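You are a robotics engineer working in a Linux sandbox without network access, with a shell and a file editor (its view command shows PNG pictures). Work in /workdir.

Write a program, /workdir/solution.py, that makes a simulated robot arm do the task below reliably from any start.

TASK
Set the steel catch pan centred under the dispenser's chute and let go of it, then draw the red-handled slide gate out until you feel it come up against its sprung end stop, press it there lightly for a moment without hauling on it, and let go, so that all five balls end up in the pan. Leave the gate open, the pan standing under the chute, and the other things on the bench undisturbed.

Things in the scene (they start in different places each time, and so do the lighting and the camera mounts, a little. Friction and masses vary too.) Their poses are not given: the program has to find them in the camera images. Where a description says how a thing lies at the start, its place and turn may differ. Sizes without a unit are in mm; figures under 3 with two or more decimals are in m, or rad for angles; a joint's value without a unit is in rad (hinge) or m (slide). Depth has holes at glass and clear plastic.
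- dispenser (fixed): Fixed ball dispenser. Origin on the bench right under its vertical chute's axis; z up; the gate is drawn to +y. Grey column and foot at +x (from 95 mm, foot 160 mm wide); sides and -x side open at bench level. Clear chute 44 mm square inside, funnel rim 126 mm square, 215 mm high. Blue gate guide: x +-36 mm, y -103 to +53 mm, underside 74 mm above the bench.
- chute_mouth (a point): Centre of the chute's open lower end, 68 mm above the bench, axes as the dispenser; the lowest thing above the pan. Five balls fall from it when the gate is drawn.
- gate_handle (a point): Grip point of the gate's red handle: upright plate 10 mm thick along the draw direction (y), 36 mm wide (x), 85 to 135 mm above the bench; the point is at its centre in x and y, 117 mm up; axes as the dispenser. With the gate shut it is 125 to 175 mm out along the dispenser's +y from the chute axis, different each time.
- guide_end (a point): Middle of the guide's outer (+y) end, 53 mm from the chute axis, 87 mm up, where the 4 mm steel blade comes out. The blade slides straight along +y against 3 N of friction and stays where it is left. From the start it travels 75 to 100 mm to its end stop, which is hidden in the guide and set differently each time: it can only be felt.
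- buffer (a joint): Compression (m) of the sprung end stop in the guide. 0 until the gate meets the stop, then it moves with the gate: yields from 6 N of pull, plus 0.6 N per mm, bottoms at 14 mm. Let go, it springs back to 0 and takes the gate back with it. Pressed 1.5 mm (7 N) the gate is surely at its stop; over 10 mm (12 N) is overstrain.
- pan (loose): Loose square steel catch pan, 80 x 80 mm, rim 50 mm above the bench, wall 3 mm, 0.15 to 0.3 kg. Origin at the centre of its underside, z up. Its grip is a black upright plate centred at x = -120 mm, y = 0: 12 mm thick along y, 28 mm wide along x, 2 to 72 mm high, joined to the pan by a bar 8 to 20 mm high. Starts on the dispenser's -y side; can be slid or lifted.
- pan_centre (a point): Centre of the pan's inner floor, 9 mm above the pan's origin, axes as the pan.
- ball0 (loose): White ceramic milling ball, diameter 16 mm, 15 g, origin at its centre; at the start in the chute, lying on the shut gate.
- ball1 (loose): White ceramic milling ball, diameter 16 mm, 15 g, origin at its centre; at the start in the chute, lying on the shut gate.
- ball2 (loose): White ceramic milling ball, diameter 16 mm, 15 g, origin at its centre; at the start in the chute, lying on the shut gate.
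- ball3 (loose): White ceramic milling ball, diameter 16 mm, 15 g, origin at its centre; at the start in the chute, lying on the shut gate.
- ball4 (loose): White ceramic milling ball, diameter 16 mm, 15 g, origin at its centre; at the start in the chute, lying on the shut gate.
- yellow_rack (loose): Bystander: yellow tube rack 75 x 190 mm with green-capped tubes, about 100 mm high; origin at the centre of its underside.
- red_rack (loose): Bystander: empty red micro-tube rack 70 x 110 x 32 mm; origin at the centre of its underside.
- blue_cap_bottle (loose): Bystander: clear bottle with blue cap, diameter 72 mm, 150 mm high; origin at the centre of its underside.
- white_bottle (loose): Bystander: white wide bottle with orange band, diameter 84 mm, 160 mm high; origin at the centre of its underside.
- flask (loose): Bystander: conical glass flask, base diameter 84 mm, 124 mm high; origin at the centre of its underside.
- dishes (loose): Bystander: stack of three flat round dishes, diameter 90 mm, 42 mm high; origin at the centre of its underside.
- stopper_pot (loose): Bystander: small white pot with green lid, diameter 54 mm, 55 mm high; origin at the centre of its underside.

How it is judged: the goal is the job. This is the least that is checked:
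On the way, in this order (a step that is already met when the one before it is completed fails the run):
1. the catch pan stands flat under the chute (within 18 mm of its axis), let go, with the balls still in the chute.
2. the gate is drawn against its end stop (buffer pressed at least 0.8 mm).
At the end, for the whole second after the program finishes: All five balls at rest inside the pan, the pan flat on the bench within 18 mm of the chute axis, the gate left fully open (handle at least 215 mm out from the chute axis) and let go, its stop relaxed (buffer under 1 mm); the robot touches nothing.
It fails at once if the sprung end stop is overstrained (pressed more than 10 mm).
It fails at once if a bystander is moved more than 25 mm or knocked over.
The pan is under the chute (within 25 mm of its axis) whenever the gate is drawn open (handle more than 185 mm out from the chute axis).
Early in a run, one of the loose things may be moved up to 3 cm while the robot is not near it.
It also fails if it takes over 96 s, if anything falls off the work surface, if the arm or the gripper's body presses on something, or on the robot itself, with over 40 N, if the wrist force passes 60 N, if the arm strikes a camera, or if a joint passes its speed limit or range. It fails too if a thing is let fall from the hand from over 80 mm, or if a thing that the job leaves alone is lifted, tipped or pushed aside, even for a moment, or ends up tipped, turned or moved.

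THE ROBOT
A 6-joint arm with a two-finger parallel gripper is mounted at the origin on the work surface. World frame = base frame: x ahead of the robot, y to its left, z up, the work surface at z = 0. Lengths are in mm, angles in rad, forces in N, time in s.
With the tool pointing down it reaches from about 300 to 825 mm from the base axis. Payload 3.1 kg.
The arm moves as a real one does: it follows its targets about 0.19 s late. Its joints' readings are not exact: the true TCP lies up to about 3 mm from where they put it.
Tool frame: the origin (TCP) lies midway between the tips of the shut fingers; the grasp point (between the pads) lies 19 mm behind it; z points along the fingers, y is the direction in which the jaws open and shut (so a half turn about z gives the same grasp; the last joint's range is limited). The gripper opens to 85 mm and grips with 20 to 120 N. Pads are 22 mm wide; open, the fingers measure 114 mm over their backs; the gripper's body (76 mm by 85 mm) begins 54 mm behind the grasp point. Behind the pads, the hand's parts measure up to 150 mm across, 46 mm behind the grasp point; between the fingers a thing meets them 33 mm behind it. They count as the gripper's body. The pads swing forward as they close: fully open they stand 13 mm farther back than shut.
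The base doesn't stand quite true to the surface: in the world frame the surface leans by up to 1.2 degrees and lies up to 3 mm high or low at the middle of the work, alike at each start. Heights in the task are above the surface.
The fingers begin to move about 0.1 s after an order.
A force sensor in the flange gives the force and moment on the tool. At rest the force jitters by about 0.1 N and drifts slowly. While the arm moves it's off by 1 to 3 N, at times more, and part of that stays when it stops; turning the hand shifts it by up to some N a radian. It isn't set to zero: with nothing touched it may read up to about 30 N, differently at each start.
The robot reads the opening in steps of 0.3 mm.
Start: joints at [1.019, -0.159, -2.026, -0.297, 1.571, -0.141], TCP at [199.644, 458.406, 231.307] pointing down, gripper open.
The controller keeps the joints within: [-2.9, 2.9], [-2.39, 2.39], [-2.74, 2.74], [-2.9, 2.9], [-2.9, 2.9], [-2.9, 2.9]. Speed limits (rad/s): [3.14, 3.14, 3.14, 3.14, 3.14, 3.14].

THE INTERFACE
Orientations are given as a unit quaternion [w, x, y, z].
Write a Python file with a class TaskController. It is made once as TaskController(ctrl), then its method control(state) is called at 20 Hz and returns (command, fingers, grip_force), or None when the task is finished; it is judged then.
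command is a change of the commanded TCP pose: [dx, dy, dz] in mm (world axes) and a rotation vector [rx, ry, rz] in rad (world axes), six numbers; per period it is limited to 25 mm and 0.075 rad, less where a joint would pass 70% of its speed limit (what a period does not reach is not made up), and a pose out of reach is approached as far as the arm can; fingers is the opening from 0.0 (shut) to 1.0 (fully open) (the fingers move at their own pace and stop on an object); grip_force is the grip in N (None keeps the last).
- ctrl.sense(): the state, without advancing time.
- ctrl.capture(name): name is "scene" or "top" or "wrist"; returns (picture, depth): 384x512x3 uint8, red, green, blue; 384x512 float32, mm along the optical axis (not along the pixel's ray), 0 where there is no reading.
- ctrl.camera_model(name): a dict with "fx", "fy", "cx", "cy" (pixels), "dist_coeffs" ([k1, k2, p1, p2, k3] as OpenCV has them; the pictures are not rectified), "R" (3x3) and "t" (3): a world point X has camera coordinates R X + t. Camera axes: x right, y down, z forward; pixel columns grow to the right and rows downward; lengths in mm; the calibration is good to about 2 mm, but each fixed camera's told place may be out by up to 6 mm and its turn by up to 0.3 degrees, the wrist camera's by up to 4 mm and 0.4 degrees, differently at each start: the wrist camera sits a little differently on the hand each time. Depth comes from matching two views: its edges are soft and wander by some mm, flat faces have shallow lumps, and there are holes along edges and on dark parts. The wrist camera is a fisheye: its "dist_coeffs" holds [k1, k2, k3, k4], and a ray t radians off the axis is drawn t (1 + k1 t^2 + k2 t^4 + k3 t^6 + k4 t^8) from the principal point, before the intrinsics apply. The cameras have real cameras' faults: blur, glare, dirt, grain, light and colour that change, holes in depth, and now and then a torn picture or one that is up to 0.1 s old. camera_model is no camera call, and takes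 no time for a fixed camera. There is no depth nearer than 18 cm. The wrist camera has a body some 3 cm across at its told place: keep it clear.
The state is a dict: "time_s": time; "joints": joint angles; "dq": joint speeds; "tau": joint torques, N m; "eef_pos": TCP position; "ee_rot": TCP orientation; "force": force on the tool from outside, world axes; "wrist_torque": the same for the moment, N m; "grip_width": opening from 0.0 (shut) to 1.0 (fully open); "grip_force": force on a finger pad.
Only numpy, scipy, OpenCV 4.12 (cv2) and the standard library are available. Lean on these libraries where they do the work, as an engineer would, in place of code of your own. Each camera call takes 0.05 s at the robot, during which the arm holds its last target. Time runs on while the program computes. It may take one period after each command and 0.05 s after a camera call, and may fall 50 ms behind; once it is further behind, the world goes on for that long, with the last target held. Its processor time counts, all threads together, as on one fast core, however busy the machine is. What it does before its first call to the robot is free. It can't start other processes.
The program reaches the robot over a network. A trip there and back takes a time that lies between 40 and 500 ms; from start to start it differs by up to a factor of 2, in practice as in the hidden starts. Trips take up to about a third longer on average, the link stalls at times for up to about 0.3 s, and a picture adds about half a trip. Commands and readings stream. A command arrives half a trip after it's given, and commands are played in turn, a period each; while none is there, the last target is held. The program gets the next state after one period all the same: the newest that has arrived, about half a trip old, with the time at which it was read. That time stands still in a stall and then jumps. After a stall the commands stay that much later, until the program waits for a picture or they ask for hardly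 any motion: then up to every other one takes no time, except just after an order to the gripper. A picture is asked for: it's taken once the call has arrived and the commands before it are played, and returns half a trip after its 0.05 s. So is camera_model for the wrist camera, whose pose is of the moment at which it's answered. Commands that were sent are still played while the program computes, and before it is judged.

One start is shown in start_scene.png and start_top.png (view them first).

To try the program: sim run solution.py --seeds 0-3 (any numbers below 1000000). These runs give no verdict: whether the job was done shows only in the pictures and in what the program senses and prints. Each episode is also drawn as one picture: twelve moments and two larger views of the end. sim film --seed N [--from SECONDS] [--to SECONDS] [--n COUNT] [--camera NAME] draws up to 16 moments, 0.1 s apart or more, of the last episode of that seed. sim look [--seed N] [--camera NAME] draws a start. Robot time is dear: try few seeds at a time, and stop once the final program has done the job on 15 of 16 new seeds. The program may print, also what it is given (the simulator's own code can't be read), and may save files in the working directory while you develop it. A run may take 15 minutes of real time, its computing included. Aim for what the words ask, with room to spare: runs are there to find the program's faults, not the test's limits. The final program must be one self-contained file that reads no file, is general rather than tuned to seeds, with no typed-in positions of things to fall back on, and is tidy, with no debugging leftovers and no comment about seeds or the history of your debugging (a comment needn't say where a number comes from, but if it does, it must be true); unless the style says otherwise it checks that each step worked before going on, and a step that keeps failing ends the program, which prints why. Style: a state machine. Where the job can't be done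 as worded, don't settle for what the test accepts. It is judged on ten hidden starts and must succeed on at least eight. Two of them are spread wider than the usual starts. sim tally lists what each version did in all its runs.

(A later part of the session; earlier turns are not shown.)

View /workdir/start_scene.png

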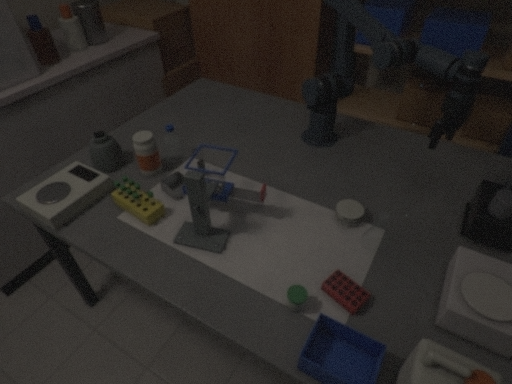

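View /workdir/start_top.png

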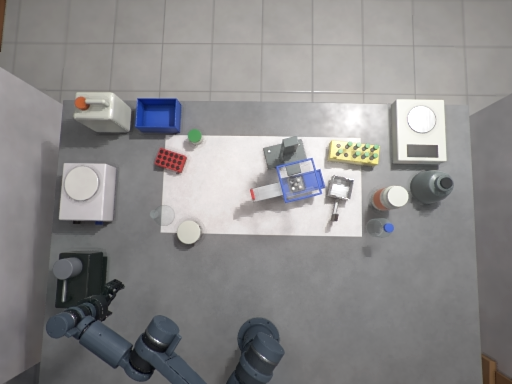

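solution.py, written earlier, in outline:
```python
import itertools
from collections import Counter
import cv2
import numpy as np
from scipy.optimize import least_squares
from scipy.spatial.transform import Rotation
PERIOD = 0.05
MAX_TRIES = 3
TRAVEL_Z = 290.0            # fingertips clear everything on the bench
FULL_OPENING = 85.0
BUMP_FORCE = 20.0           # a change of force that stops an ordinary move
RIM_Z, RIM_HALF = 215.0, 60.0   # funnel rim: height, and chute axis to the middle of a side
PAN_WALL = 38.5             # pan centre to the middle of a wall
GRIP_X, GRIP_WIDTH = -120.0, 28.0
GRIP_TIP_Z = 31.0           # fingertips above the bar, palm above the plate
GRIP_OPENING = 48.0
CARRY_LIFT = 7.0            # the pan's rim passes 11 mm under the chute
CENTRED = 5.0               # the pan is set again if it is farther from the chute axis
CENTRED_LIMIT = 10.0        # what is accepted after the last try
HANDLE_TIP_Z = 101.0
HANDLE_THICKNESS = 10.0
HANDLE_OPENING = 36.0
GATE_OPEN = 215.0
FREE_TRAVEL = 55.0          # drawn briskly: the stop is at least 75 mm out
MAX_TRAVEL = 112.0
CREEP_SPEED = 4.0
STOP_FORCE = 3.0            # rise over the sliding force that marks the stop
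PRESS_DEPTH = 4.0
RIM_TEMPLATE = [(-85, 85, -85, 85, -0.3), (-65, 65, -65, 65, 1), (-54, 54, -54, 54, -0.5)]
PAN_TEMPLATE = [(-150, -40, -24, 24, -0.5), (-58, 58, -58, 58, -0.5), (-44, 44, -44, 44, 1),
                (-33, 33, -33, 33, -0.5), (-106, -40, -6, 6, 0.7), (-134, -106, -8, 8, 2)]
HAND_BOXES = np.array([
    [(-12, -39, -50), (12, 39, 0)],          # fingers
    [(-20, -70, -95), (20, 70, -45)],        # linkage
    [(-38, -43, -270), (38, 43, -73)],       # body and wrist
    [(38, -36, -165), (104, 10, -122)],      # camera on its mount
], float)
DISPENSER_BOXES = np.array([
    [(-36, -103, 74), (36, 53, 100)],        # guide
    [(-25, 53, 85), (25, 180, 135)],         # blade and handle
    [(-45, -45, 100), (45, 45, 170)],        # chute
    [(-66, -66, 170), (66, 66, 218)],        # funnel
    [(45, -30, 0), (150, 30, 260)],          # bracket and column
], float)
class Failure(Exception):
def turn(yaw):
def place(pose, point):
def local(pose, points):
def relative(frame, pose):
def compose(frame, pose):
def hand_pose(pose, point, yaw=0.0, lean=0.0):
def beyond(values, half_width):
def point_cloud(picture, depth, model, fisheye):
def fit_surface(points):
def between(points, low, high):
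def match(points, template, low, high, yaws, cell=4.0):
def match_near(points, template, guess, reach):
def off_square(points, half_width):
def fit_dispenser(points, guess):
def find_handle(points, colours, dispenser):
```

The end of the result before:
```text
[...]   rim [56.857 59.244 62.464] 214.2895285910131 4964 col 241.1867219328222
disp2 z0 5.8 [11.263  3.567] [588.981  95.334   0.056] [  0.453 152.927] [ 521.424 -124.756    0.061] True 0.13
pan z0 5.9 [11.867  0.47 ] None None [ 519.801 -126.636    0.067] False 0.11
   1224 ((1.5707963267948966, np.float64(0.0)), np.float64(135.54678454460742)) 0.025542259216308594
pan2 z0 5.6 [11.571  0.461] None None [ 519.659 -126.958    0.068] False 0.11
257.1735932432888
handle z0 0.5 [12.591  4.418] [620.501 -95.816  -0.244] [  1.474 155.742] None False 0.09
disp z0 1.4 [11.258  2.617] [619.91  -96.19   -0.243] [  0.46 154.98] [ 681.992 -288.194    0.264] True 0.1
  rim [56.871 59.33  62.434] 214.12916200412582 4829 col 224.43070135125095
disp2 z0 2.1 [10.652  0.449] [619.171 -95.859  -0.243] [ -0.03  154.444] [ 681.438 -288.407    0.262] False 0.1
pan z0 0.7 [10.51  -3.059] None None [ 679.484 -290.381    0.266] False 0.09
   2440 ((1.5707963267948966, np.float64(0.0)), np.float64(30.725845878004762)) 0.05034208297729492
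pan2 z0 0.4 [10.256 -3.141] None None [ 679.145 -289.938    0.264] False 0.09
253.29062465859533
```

```bash
cd /workdir; cat > go.sh <<'E'
cat solution.py devtail.py > dev.py; sim run dev.py --seeds $1
E
sh go.sh 4
```

```text
seed 4: ran (54.4 s, 0.5 s of it while the program computed)
  peaks (forces smoothed over 0.04 s; joint_speed as a share of its limit): {'wrist_N': 16.88, 'joint_speed': 0.42}
  printed:
      0.0 s  survey
      1.7 s  locate_dispenser
      6.3 s  locate_pan
      9.0 s  31 mm of room for the hand
      9.0 s  reach_for_pan
       disp [ 6.2106e+02 -9.6200e+01 -2.5000e-01] pan [ 6.7902e+02 -2.9065e+02  2.6000e-01] rel [ 103.41 -174.58    0.51] handle 154.9 grasp [1.57 0.  ]
     16.2 s  grip_pan
     17.0 s  carry_pan
     21.4 s  set_pan_down
     27.4 s  check_pan
     30.2 s  the pan stands 2.7 mm from the chute axis
     30.2 s  grip_handle
     36.2 s  draw_gate
     48.1 s  release_gate
     50.8 s  check_result
     52.5 s  the handle stands 232 mm out
     52.5 s  done
    /workdir/data/r621_-96.pkl
seed 4 drawn, picture: /workdir/pics/film_9_4.png
1 run
```

View /workdir/pics/film_9_4.png

```bash
cd /workdir; cat > tr.py <<'E'
import pickle,sys
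from solution import *
np.set_printoptions(precision=2,suppress=True,linewidth=200)
D=pickle.load(open(sys.argv[1],'rb'));d=D['d'];k=int(sys.argv[2])
for i,(n,st,p,t,f) in enumerate(D['log']):
    if n in sys.argv[3:] and i%k==0: print(n[:7],'%.2f'%st['time_s'],local(d,p),local(d,t),turn(-d[2]).apply(f),'%.1f %.0f'%(st['grip_width']*85,st['grip_force']))
E
python3 tr.py data/r621_-96.pkl 3 grip_pan carry_pan set_pan_down draw_gate release_gate
```

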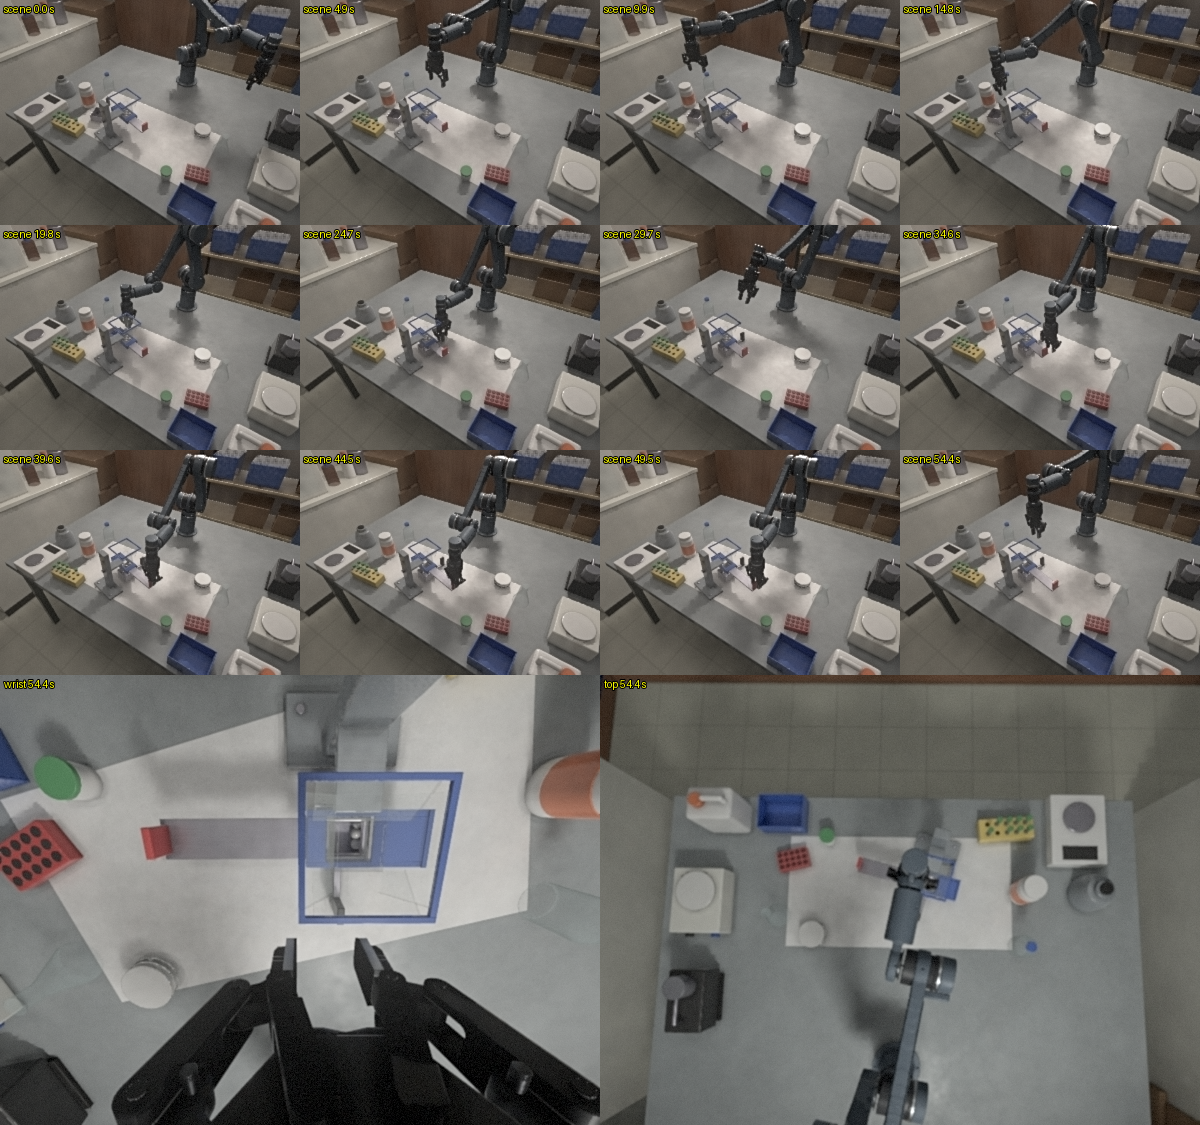

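```text
grip_pa 16.26 [  -1.19 -232.82   31.65] [  -1.38 -233.07   31.  ] [-6.15 -3.74 -2.45] 48.0 0
grip_pa 16.41 [  -1.22 -232.78   31.55] [  -1.38 -233.07   31.  ] [-6.38 -3.78 -2.46] 48.0 0
grip_pa 16.56 [  -1.23 -232.78   31.51] [  -1.38 -233.07   31.  ] [-6.36 -3.86 -2.46] 42.1 0
grip_pa 16.71 [  -1.31 -233.56   31.64] [  -1.38 -233.07   31.  ] [-5.65 -4.68  0.38] 27.0 60
grip_pa 16.84 [  -1.31 -233.54   31.64] [  -1.38 -233.07   31.  ] [-6.18 -3.65 -1.67] 27.0 60
carry_p 16.98 [  -1.31 -233.53   31.64] [  -1.38 -233.07   31.47] [-6.34 -3.96 -1.27] 27.0 60
carry_p 17.15 [  -1.31 -233.53   31.64] [  -1.38 -233.07   36.25] [-6.31 -3.79 -1.43] 27.0 60
carry_p 17.31 [  -1.31 -233.53   31.65] [  -1.69 -232.93   38.  ] [-6.43 -3.9  -1.48] 27.0 60
carry_p 17.46 [  -1.36 -233.46   31.62] [  -6.27 -230.84   38.  ] [-5.6  -4.3  -0.63] 27.0 60
carry_p 17.61 [  -2.92 -232.78   32.74] [ -15.98 -226.43   38.  ] [-5.42 -2.84 -4.98] 27.0 59
carry_p 17.75 [  -4.24 -232.15   35.64] [ -29.96 -220.07   38.  ] [-4.86 -3.73 -5.04] 27.0 59
carry_p 17.91 [ -11.61 -228.84   36.18] [ -47.02 -212.31   38.  ] [-5.9  -3.12 -5.93] 27.0 59
carry_p 18.06 [ -21.71 -224.24   37.77] [ -65.69 -203.83   38.  ] [-5.59 -3.93 -4.71] 27.0 59
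carry_p 18.20 [ -35.54 -217.95   37.94] [ -84.36 -195.34   38.  ] [-5.76 -4.18 -5.51] 27.0 59
carry_p 18.33 [ -49.76 -211.47   38.14] [-101.42 -187.58   38.  ] [-5.44 -3.79 -6.46] 27.0 59
carry_p 18.49 [ -68.16 -203.09   38.37] [-115.4  -181.22   38.  ] [-6.84 -3.72 -5.4 ] 27.0 59
carry_p 18.64 [ -86.09 -194.91   38.56] [-125.1  -176.81   38.  ] [-6.89 -3.27 -5.5 ] 27.0 59
carry_p 18.78 [-101.64 -187.82   38.7 ] [-129.69 -174.72   38.  ] [-7.48 -3.5  -6.16] 27.0 59
carry_p 18.95 [-116.43 -181.08   38.81] [-129.94 -173.45   38.  ] [-7.03 -3.44 -5.5 ] 27.0 59
carry_p 19.11 [-125.25 -176.71   38.85] [-129.6 -167.6   38. ] [-7.61 -3.33 -6.14] 27.0 59
carry_p 19.23 [-128.5  -175.08   38.69] [-129.   -157.08   38.  ] [-7.68 -2.83 -5.47] 27.0 59
carry_p 19.37 [-129.47 -172.93   38.57] [-128.16 -142.5    38.  ] [-7.5  -3.64 -5.11] 27.0 59
carry_p 19.55 [-129.34 -165.17   38.47] [-127.14 -124.71   38.  ] [-7.62 -3.16 -5.53] 27.0 59
carry_p 19.69 [-128.73 -154.73   38.46] [-126.   -104.75   38.  ] [-7.44 -3.98 -5.27] 27.0 59
carry_p 19.86 [-127.71 -138.03   38.47] [-124.8   -83.78   38.  ] [-7.75 -3.57 -5.35] 27.0 59
carry_p 20.00 [-126.67 -120.94   38.48] [-123.61  -63.01   38.  ] [-7.09 -3.88 -5.32] 27.0 59
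carry_p 20.16 [-125.41  -99.82   38.48] [-122.5   -43.65   38.  ] [-7.11 -3.2  -4.45] 27.0 59
carry_p 20.29 [-124.35  -81.33   38.47] [-121.54  -26.82   38.  ] [-7.11 -3.58 -5.09] 27.0 59
carry_p 20.46 [-123.77  -58.59   38.4 ] [-120.77  -13.51   38.  ] [-7.58 -3.05 -4.66] 27.0 59
carry_p 20.60 [-124.03  -40.76   38.34] [-120.26   -4.49   38.  ] [-7.78 -3.51 -5.57] 27.0 59
carry_p 20.75 [-121.47  -24.43   39.93] [-120.02   -0.28   38.  ] [-7.6  -3.37 -5.43] 27.0 59
carry_p 20.89 [-120.31  -11.35   39.78] [-120.   -0.   38.] [-7.5  -3.15 -5.33] 27.0 59
carry_p 21.02 [-120.38   -1.18   38.95] [-120.   -0.   38.] [-8.5  -2.97 -5.45] 27.0 59
carry_p 21.20 [-120.01    0.93   38.63] [-120.   -0.   38.] [-7.94 -3.26 -5.13] 27.0 59
carry_p 21.35 [-119.93    0.63   38.51] [-120.   -0.   38.] [-7.87 -3.47 -5.12] 27.0 59
set_pan 21.49 [-119.92    0.46   38.48] [-120.    -0.    37.6] [-8.05 -3.15 -4.98] 27.0 59
set_pan 21.64 [-119.92    0.34   38.47] [-120.   -0.   37.] [-8.05 -3.23 -5.22] 27.0 59
set_pan 21.81 [-119.98    0.29   38.31] [-120.    -0.    36.4] [-7.95 -3.12 -4.72] 27.0 59
set_pan 21.95 [-120.25    0.27   37.63] [-120.    -0.    35.8] [-8.05 -3.21 -4.78] 27.0 59
set_pan 22.09 [-120.59    0.26   36.78] [-120.    -0.    35.2] [-7.37 -3.01 -5.13] 27.0 59
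set_pan 22.26 [-120.2     0.24   36.46] [-120.    -0.    34.6] [-7.2  -2.55 -4.89] 27.0 59
set_pan 22.41 [-119.83    0.23   36.18] [-120.   -0.   34.] [-7.66 -2.39 -5.02] 27.0 59
set_pan 22.55 [-119.59    0.22   35.81] [-120.    -0.    33.4] [-7.63 -2.87 -5.06] 27.0 59
set_pan 22.69 [-119.42    0.22   35.38] [-120.    -0.    32.8] [-7.61 -2.85 -5.35] 27.0 59
set_pan 22.85 [-119.27    0.21   34.87] [-120.    -0.    32.2] [-7.79 -2.9  -5.38] 27.0 59
set_pan 23.01 [-119.14    0.2    34.34] [-120.    -0.    31.6] [-7.51 -2.86 -5.23] 27.0 59
set_pan 23.16 [-119.04    0.2    33.82] [-120.   -0.   31.] [-7.77 -3.   -5.02] 27.0 59
set_pan 23.30 [-118.94    0.19   33.32] [-120.    -0.    30.4] [-7.81 -3.07 -4.84] 27.0 59
set_pan 23.46 [-118.85    0.19   32.76] [-120.    -0.    29.8] [-7.77 -3.33 -4.82] 27.0 59
set_pan 23.61 [-119.32    0.2    31.85] [-120.    -0.    29.2] [-8.1  -3.31 -4.25] 27.0 59
set_pan 23.73 [-119.25    0.16   31.61] [-120.    -0.    28.6] [-10.66  -4.01  -0.14] 27.0 60
set_pan 23.91 [-119.01    0.16   31.31] [-119.21    0.15   31.55] [-13.76  -3.99   4.57] 27.0 60
set_pan 24.06 [-118.7     0.19   31.13] [-119.21    0.15   31.55] [-15.25  -3.85   7.09] 27.0 61
set_pan 24.21 [-119.27    0.1    30.43] [-119.21    0.15   31.55] [-8.67 -3.58 -2.64] 34.1 0
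set_pan 24.34 [-120.3     0.19   29.49] [-119.21    0.15   31.55] [-7.85 -3.06 -2.88] 48.0 0
set_pan 24.50 [-120.75    0.17   29.36] [-119.21    0.15   31.55] [-7.55 -2.91 -2.77] 48.0 0
set_pan 24.66 [-120.53    0.19   30.33] [-119.41   -7.39   36.91] [-7.54 -2.72 -2.41] 48.0 0
set_pan 24.81 [-120.41    0.18   30.81] [-119.95  -27.98   51.56] [-7.47 -2.87 -2.39] 48.0 0
set_pan 24.95 [-120.68    0.12   31.75] [-125.86  -30.     58.56] [-7.82 -2.48 -3.41] 48.0 0
set_pan 25.11 [-119.84  -12.55   42.13] [-147.65  -30.     79.27] [-7.08 -3.46 -2.51] 48.0 0
set_pan 25.26 [-119.37  -27.63   53.17] [-160.  -30.   91.] [-8.32 -2.69 -3.7 ] 48.0 0
set_pan 25.41 [-128.86  -33.99   68.77] [-160.    -30.     97.85] [-7.49 -2.4  -3.12] 48.0 0
set_pan 25.56 [-145.    -34.56   86.82] [-160.    -30.    117.36] [-7.63 -3.48 -2.5 ] 48.0 0
set_pan 25.71 [-153.59  -34.19   95.65] [-160.    -30.    146.56] [-7.18 -2.97 -2.79] 48.0 0
set_pan 25.86 [-159.84  -33.52  103.38] [-160.  -30.  181.] [-7.63 -3.33 -3.08] 48.0 0
set_pan 25.98 [-161.75  -33.26  118.58] [-160.    -30.    215.44] [-7.9  -2.87 -2.64] 48.0 0
set_pan 26.16 [-161.17  -33.19  152.43] [-160.    -30.    244.64] [-7.47 -2.05 -2.42] 48.0 0
set_pan 26.30 [-160.77  -33.11  183.42] [-160.    -30.    264.15] [-7.81 -2.86 -3.09] 48.0 0
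set_pan 26.45 [-160.65  -33.    215.66] [-160.  -30.  271.] [-8.27 -3.07 -2.42] 48.0 0
set_pan 26.60 [-160.73  -32.89  243.16] [-160.  -30.  271.] [-7.52 -2.79 -2.17] 48.0 0
set_pan 26.75 [-160.96  -32.79  261.11] [-160.  -30.  271.] [-7.41 -2.88 -2.42] 48.0 0
set_pan 26.90 [-160.66  -32.18  268.35] [-160.  -30.  271.] [-8.01 -2.74 -2.4 ] 48.0 0
set_pan 27.06 [-160.37  -31.91  270.21] [-160.  -30.  271.] [-7.89 -2.87 -2.51] 48.0 0
set_pan 27.21 [-160.14  -31.19  270.91] [-160.  -30.  271.] [-7.34 -2.84 -2.22] 48.0 0
draw_ga 36.29 [  0.32 156.12 101.44] [  0.   157.29 101.  ] [-10.85   0.76  -1.94] 9.8 28
draw_ga 36.44 [  0.32 156.12 101.44] [  0.   158.45 101.  ] [-10.87   0.79  -1.9 ] 9.8 28
draw_ga 36.60 [  0.32 156.12 101.44] [ -0.   160.34 101.  ] [-10.83   0.8   -1.91] 9.8 28
draw_ga 36.76 [  0.4  156.14 101.39] [ -0.  162.9 101. ] [-13.65  -0.08  -0.44] 9.8 28
draw_ga 36.91 [  0.54 156.21 101.31] [ -0.   166.08 101.  ] [-18.86  -1.46   2.55] 9.8 28
draw_ga 37.03 [  0.54 157.7  101.31] [ -0.   169.77 101.  ] [-18.56  -1.21   2.37] 9.8 28
draw_ga 37.21 [  0.56 160.73 101.31] [  0.   173.88 101.  ] [-18.65  -1.35   2.31] 9.8 28
draw_ga 37.27 [  0.57 161.94 101.32] [  0.   178.28 101.  ] [-19.24  -1.66   2.58] 9.8 28
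draw_ga 37.50 [  0.57 167.54 101.33] [ -0.   182.86 101.  ] [-17.78  -1.83   2.23] 9.8 28
draw_ga 37.64 [  0.56 169.6  101.34] [  0.   187.48 101.  ] [-16.76  -1.52   1.52] 9.8 28
draw_ga 37.80 [  0.58 172.24 101.34] [ -0.   192.02 101.  ] [-17.26  -1.9    1.57] 9.8 28
draw_ga 37.93 [  0.6  175.82 101.34] [  0.   196.34 101.  ] [-17.29  -2.18   1.5 ] 9.8 28
draw_ga 38.10 [  0.62 180.81 101.34] [  0.   200.32 101.  ] [-16.92  -1.96   2.27] 9.8 28
draw_ga 38.26 [  0.65 185.66 101.35] [  0.   203.85 101.  ] [-16.86  -1.85   1.87] 9.8 28
draw_ga 38.41 [  0.67 190.17 101.35] [ -0.   206.83 101.  ] [-16.35  -2.03   1.81] 9.8 28
draw_ga 38.56 [  0.69 194.44 101.35] [  0.   209.18 101.  ] [-16.7   -1.54   1.68] 9.8 28
draw_ga 38.71 [  0.7  198.37 101.36] [  0.   210.83 101.  ] [-16.62  -1.61   1.57] 9.8 28
draw_ga 38.83 [  0.71 201.27 101.34] [ -0.   211.73 101.  ] [-16.57  -1.78   1.28] 9.8 28
draw_ga 38.97 [  0.74 203.96 101.34] [  0.  212.1 101. ] [-16.1   -1.76   1.06] 9.8 28
draw_ga 39.15 [  0.77 206.83 101.33] [  0.  212.7 101. ] [-15.23  -1.52   1.54] 9.8 28
draw_ga 39.30 [  0.79 208.4  101.33] [  0.  213.3 101. ] [-15.45  -1.7    1.35] 9.8 28
draw_ga 39.45 [  0.81 209.32 101.32] [  0.  213.9 101. ] [-15.24  -1.52   1.1 ] 9.8 28
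draw_ga 39.61 [  0.81 210.01 101.32] [  0.  214.5 101. ] [-15.04  -1.39   1.04] 9.8 28
draw_ga 39.75 [  0.82 210.58 101.32] [  0.  215.1 101. ] [-15.24  -1.51   0.87] 9.8 28
draw_ga 39.91 [  0.82 211.22 101.32] [  0.  215.7 101. ] [-15.32  -1.51   1.19] 9.8 28
draw_ga 40.04 [  0.82 211.76 101.32] [  0.  216.3 101. ] [-15.42  -1.45   1.26] 9.8 28
draw_ga 40.19 [  0.83 212.36 101.32] [  0.  216.9 101. ] [-15.34  -1.57   1.05] 9.8 28
draw_ga 40.35 [  0.83 213.01 101.32] [  0.  217.5 101. ] [-15.13  -1.68   1.14] 9.8 28
draw_ga 40.51 [  0.86 213.6  101.31] [  0.  218.1 101. ] [-15.08  -1.9    0.96] 9.8 28
draw_ga 40.65 [  0.87 214.15 101.3 ] [  0.  218.7 101. ] [-14.6   -1.7    1.12] 9.8 28
draw_ga 40.81 [  0.89 214.76 101.3 ] [  0.  219.3 101. ] [-14.64  -1.8    0.82] 9.8 28
draw_ga 40.96 [  0.89 215.36 101.29] [  0.  219.9 101. ] [-14.17  -1.73   0.98] 9.8 28
draw_ga 41.11 [  0.89 215.96 101.3 ] [  0.  220.5 101. ] [-14.63  -1.74   0.88] 9.8 28
draw_ga 41.26 [  0.9  216.57 101.3 ] [  0.  221.1 101. ] [-14.37  -1.91   0.71] 9.8 28
draw_ga 41.41 [  0.9  217.17 101.3 ] [  0.  221.7 101. ] [-14.41  -1.98   0.76] 9.8 28
draw_ga 41.56 [  0.9  217.77 101.3 ] [  0.  222.3 101. ] [-14.23  -1.85   0.65] 9.8 28
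draw_ga 41.71 [  0.9  218.37 101.3 ] [  0.  222.9 101. ] [-14.44  -1.93   0.47] 9.8 28
draw_ga 41.82 [  0.91 218.81 101.3 ] [  0.  223.5 101. ] [-13.99  -1.69   0.38] 9.8 28
draw_ga 42.01 [  0.91 219.57 101.3 ] [  0.  224.1 101. ] [-14.48  -1.85   1.1 ] 9.8 28
draw_ga 42.13 [  0.91 220.08 101.3 ] [  0.  224.7 101. ] [-14.54  -1.88   1.11] 9.8 28
draw_ga 42.30 [  0.92 220.75 101.3 ] [  0.  225.3 101. ] [-14.62  -1.83   1.14] 9.8 28
draw_ga 42.45 [  0.92 221.35 101.3 ] [  0.  225.9 101. ] [-14.34  -1.76   1.05] 9.8 28
draw_ga 42.58 [  0.92 221.88 101.3 ] [  0.  226.5 101. ] [-14.23  -2.04   1.05] 9.8 28
draw_ga 42.75 [  0.92 222.55 101.3 ] [  0.  227.1 101. ] [-14.07  -1.86   1.05] 9.8 28
draw_ga 42.88 [  0.93 223.05 101.3 ] [  0.  227.7 101. ] [-13.95  -1.67   1.11] 9.8 28
draw_ga 43.04 [  0.93 223.72 101.3 ] [  0.  228.3 101. ] [-14.04  -1.61   0.98] 9.8 28
draw_ga 43.21 [  0.93 224.39 101.31] [  0.  228.9 101. ] [-14.09  -1.69   0.68] 9.8 28
draw_ga 43.36 [  0.94 224.99 101.31] [  0.  229.5 101. ] [-14.41  -1.7    0.4 ] 9.8 28
draw_ga 43.48 [  0.94 225.49 101.31] [  0.  230.1 101. ] [-14.4   -1.6    0.48] 9.8 28
draw_ga 43.66 [  0.94 226.19 101.31] [  0.  230.7 101. ] [-14.47  -1.41   0.96] 9.8 28
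draw_ga 43.81 [  0.94 226.8  101.31] [  0.  231.3 101. ] [-14.17  -1.54   0.76] 9.8 28
draw_ga 43.93 [  0.95 227.3  101.31] [  0.  231.9 101. ] [-14.23  -1.6    0.58] 9.8 28
draw_ga 44.08 [  0.95 227.9  101.31] [  0.  232.5 101. ] [-14.07  -1.15   0.39] 9.8 28
draw_ga 44.24 [  0.95 228.54 101.31] [  0.  233.1 101. ] [-14.19  -1.31   0.27] 9.8 28
draw_ga 44.41 [  0.96 229.21 101.31] [  0.  233.7 101. ] [-14.59  -1.28   0.57] 9.8 28
draw_ga 44.56 [  0.96 229.81 101.31] [  0.  234.3 101. ] [-14.64  -1.51   0.8 ] 9.8 28
draw_ga 44.71 [  0.96 230.41 101.31] [  0.  234.9 101. ] [-14.28  -1.26   0.89] 9.8 28
draw_ga 44.86 [  0.96 231.01 101.31] [  0.  235.5 101. ] [-14.3   -1.6    0.76] 9.8 28
draw_ga 45.00 [  0.97 231.58 101.31] [  0.  236.1 101. ] [-14.64  -1.46   0.68] 9.8 28
draw_ga 45.14 [  0.97 232.15 101.31] [  0.  236.7 101. ] [-14.54  -1.5    0.7 ] 9.8 28
draw_ga 45.31 [  0.97 232.82 101.31] [  0.  237.3 101. ] [-14.48  -1.87   0.66] 9.8 28
draw_ga 45.45 [  0.97 233.39 101.31] [  0.  237.9 101. ] [-14.34  -1.77   0.83] 9.8 28
draw_ga 45.60 [  0.98 233.99 101.31] [  0.  238.5 101. ] [-14.41  -1.7    0.83] 9.8 28
draw_ga 45.74 [  1.04 234.18 101.27] [  0.  239.1 101. ] [-15.74  -2.69   1.77] 9.8 28
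draw_ga 45.89 [  1.11 234.21 101.22] [  0.  239.7 101. ] [-17.97  -3.48   2.86] 9.8 29
draw_ga 46.05 [  1.19 234.23 101.17] [  0.  240.3 101. ] [-20.31  -4.63   4.13] 9.8 29
draw_ga 46.20 [  1.22 234.55 101.15] [  0.  240.3 101. ] [-21.48  -5.01   4.36] 9.8 29
draw_ga 46.36 [  1.25 235.03 101.14] [  0.  240.3 101. ] [-21.86  -5.26   4.7 ] 9.8 29
draw_ga 46.49 [  1.26 235.42 101.13] [  0.  240.3 101. ] [-22.08  -5.56   4.85] 9.8 29
draw_ga 46.65 [  1.27 235.67 101.13] [  0.  240.3 101. ] [-22.22  -5.6    4.62] 9.8 29
draw_ga 46.80 [  1.27 235.72 101.12] [  0.  240.3 101. ] [-22.28  -5.65   4.9 ] 9.8 29
draw_ga 46.95 [  1.27 235.73 101.12] [  0.  240.3 101. ] [-22.63  -5.54   4.66] 9.8 29
draw_ga 47.10 [  1.27 235.73 101.12] [  0.  240.3 101. ] [-22.44  -5.68   5.02] 9.8 29
draw_ga 47.26 [  1.27 235.73 101.12] [  0.  240.3 101. ] [-22.29  -5.55   4.85] 9.8 29
draw_ga 47.27 [  1.27 235.73 101.12] [  0.  240.3 101. ] [-22.25  -5.58   4.68] 9.8 29
draw_ga 47.55 [  1.28 235.73 101.12] [  0.  240.3 101. ] [-22.37  -5.66   4.66] 9.8 29
draw_ga 47.70 [  1.27 235.73 101.12] [  0.  240.3 101. ] [-22.47  -5.57   4.84] 9.8 29
draw_ga 47.84 [  1.27 235.73 101.12] [  0.  240.3 101. ] [-22.53  -5.87   4.78] 9.8 29
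draw_ga 47.98 [  1.28 235.73 101.12] [  0.  240.3 101. ] [-22.41  -5.41   4.9 ] 9.8 29
release 48.12 [  1.28 235.73 101.12] [  0.  240.3 101. ] [-22.28  -5.7    5.06] 9.8 29
release 48.30 [  1.28 235.73 101.12] [  0.  240.3 101. ] [-22.26  -5.7    4.66] 9.8 29
release 48.42 [  1.97 234.7  101.11] [  0.  240.3 101. ] [-8.02 -0.36 -2.22] 12.2 0
release 48.60 [  1.84 236.32 101.11] [  0.  240.3 101. ] [-8.36  1.52 -2.41] 35.6 0
release 48.76 [  0.82 238.5  101.12] [  0.  240.3 101. ] [-8.42  1.68 -2.71] 35.9 0
release 48.90 [  0.2  239.8  101.13] [  0.   240.3  101.69] [-8.36  1.55 -2.61] 35.9 0
release 49.06 [ -0.07 240.38 101.13] [  0.   240.3  111.82] [-8.51  1.49 -2.39] 35.9 0
release 49.21 [ -0.13 240.51 101.13] [  0.   240.3  132.83] [-8.36  1.43 -2.52] 35.9 0
release 49.35 [  0.23 240.64 102.07] [  0.   240.3  161.99] [-7.96  1.47 -2.47] 35.9 0
release 49.51 [ -0.38 240.41 114.32] [  0.  240.3 195.5] [-7.78  1.46 -3.48] 35.9 0
release 49.64 [  0.4  240.7  135.73] [  0.   240.3  229.01] [-7.74  0.97 -3.42] 35.9 0
release 49.81 [  0.74 240.84 168.27] [  0.   240.3  258.17] [-8.91  1.69 -2.77] 35.9 0
release 49.94 [  1.04 240.95 197.72] [  0.   240.3  279.18] [-8.3   1.26 -2.74] 35.9 0
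release 50.10 [  1.21 241.03 232.05] [  0.   240.3  289.31] [-9.25  1.07 -2.32] 35.9 0
release 50.26 [  1.18 241.04 261.02] [  0.  240.3 290. ] [-9.15  1.65 -3.2 ] 35.9 0
release 50.41 [  0.97 240.95 279.66] [  0.  240.3 290. ] [-8.62  1.44 -3.11] 35.9 0
release 50.53 [  0.5  240.79 286.87] [  0.  240.3 290. ] [-8.16  1.39 -2.45] 35.9 0
release 50.71 [  0.04 240.61 289.13] [  0.  240.3 290. ] [-8.53  1.5  -3.08] 35.9 0
```

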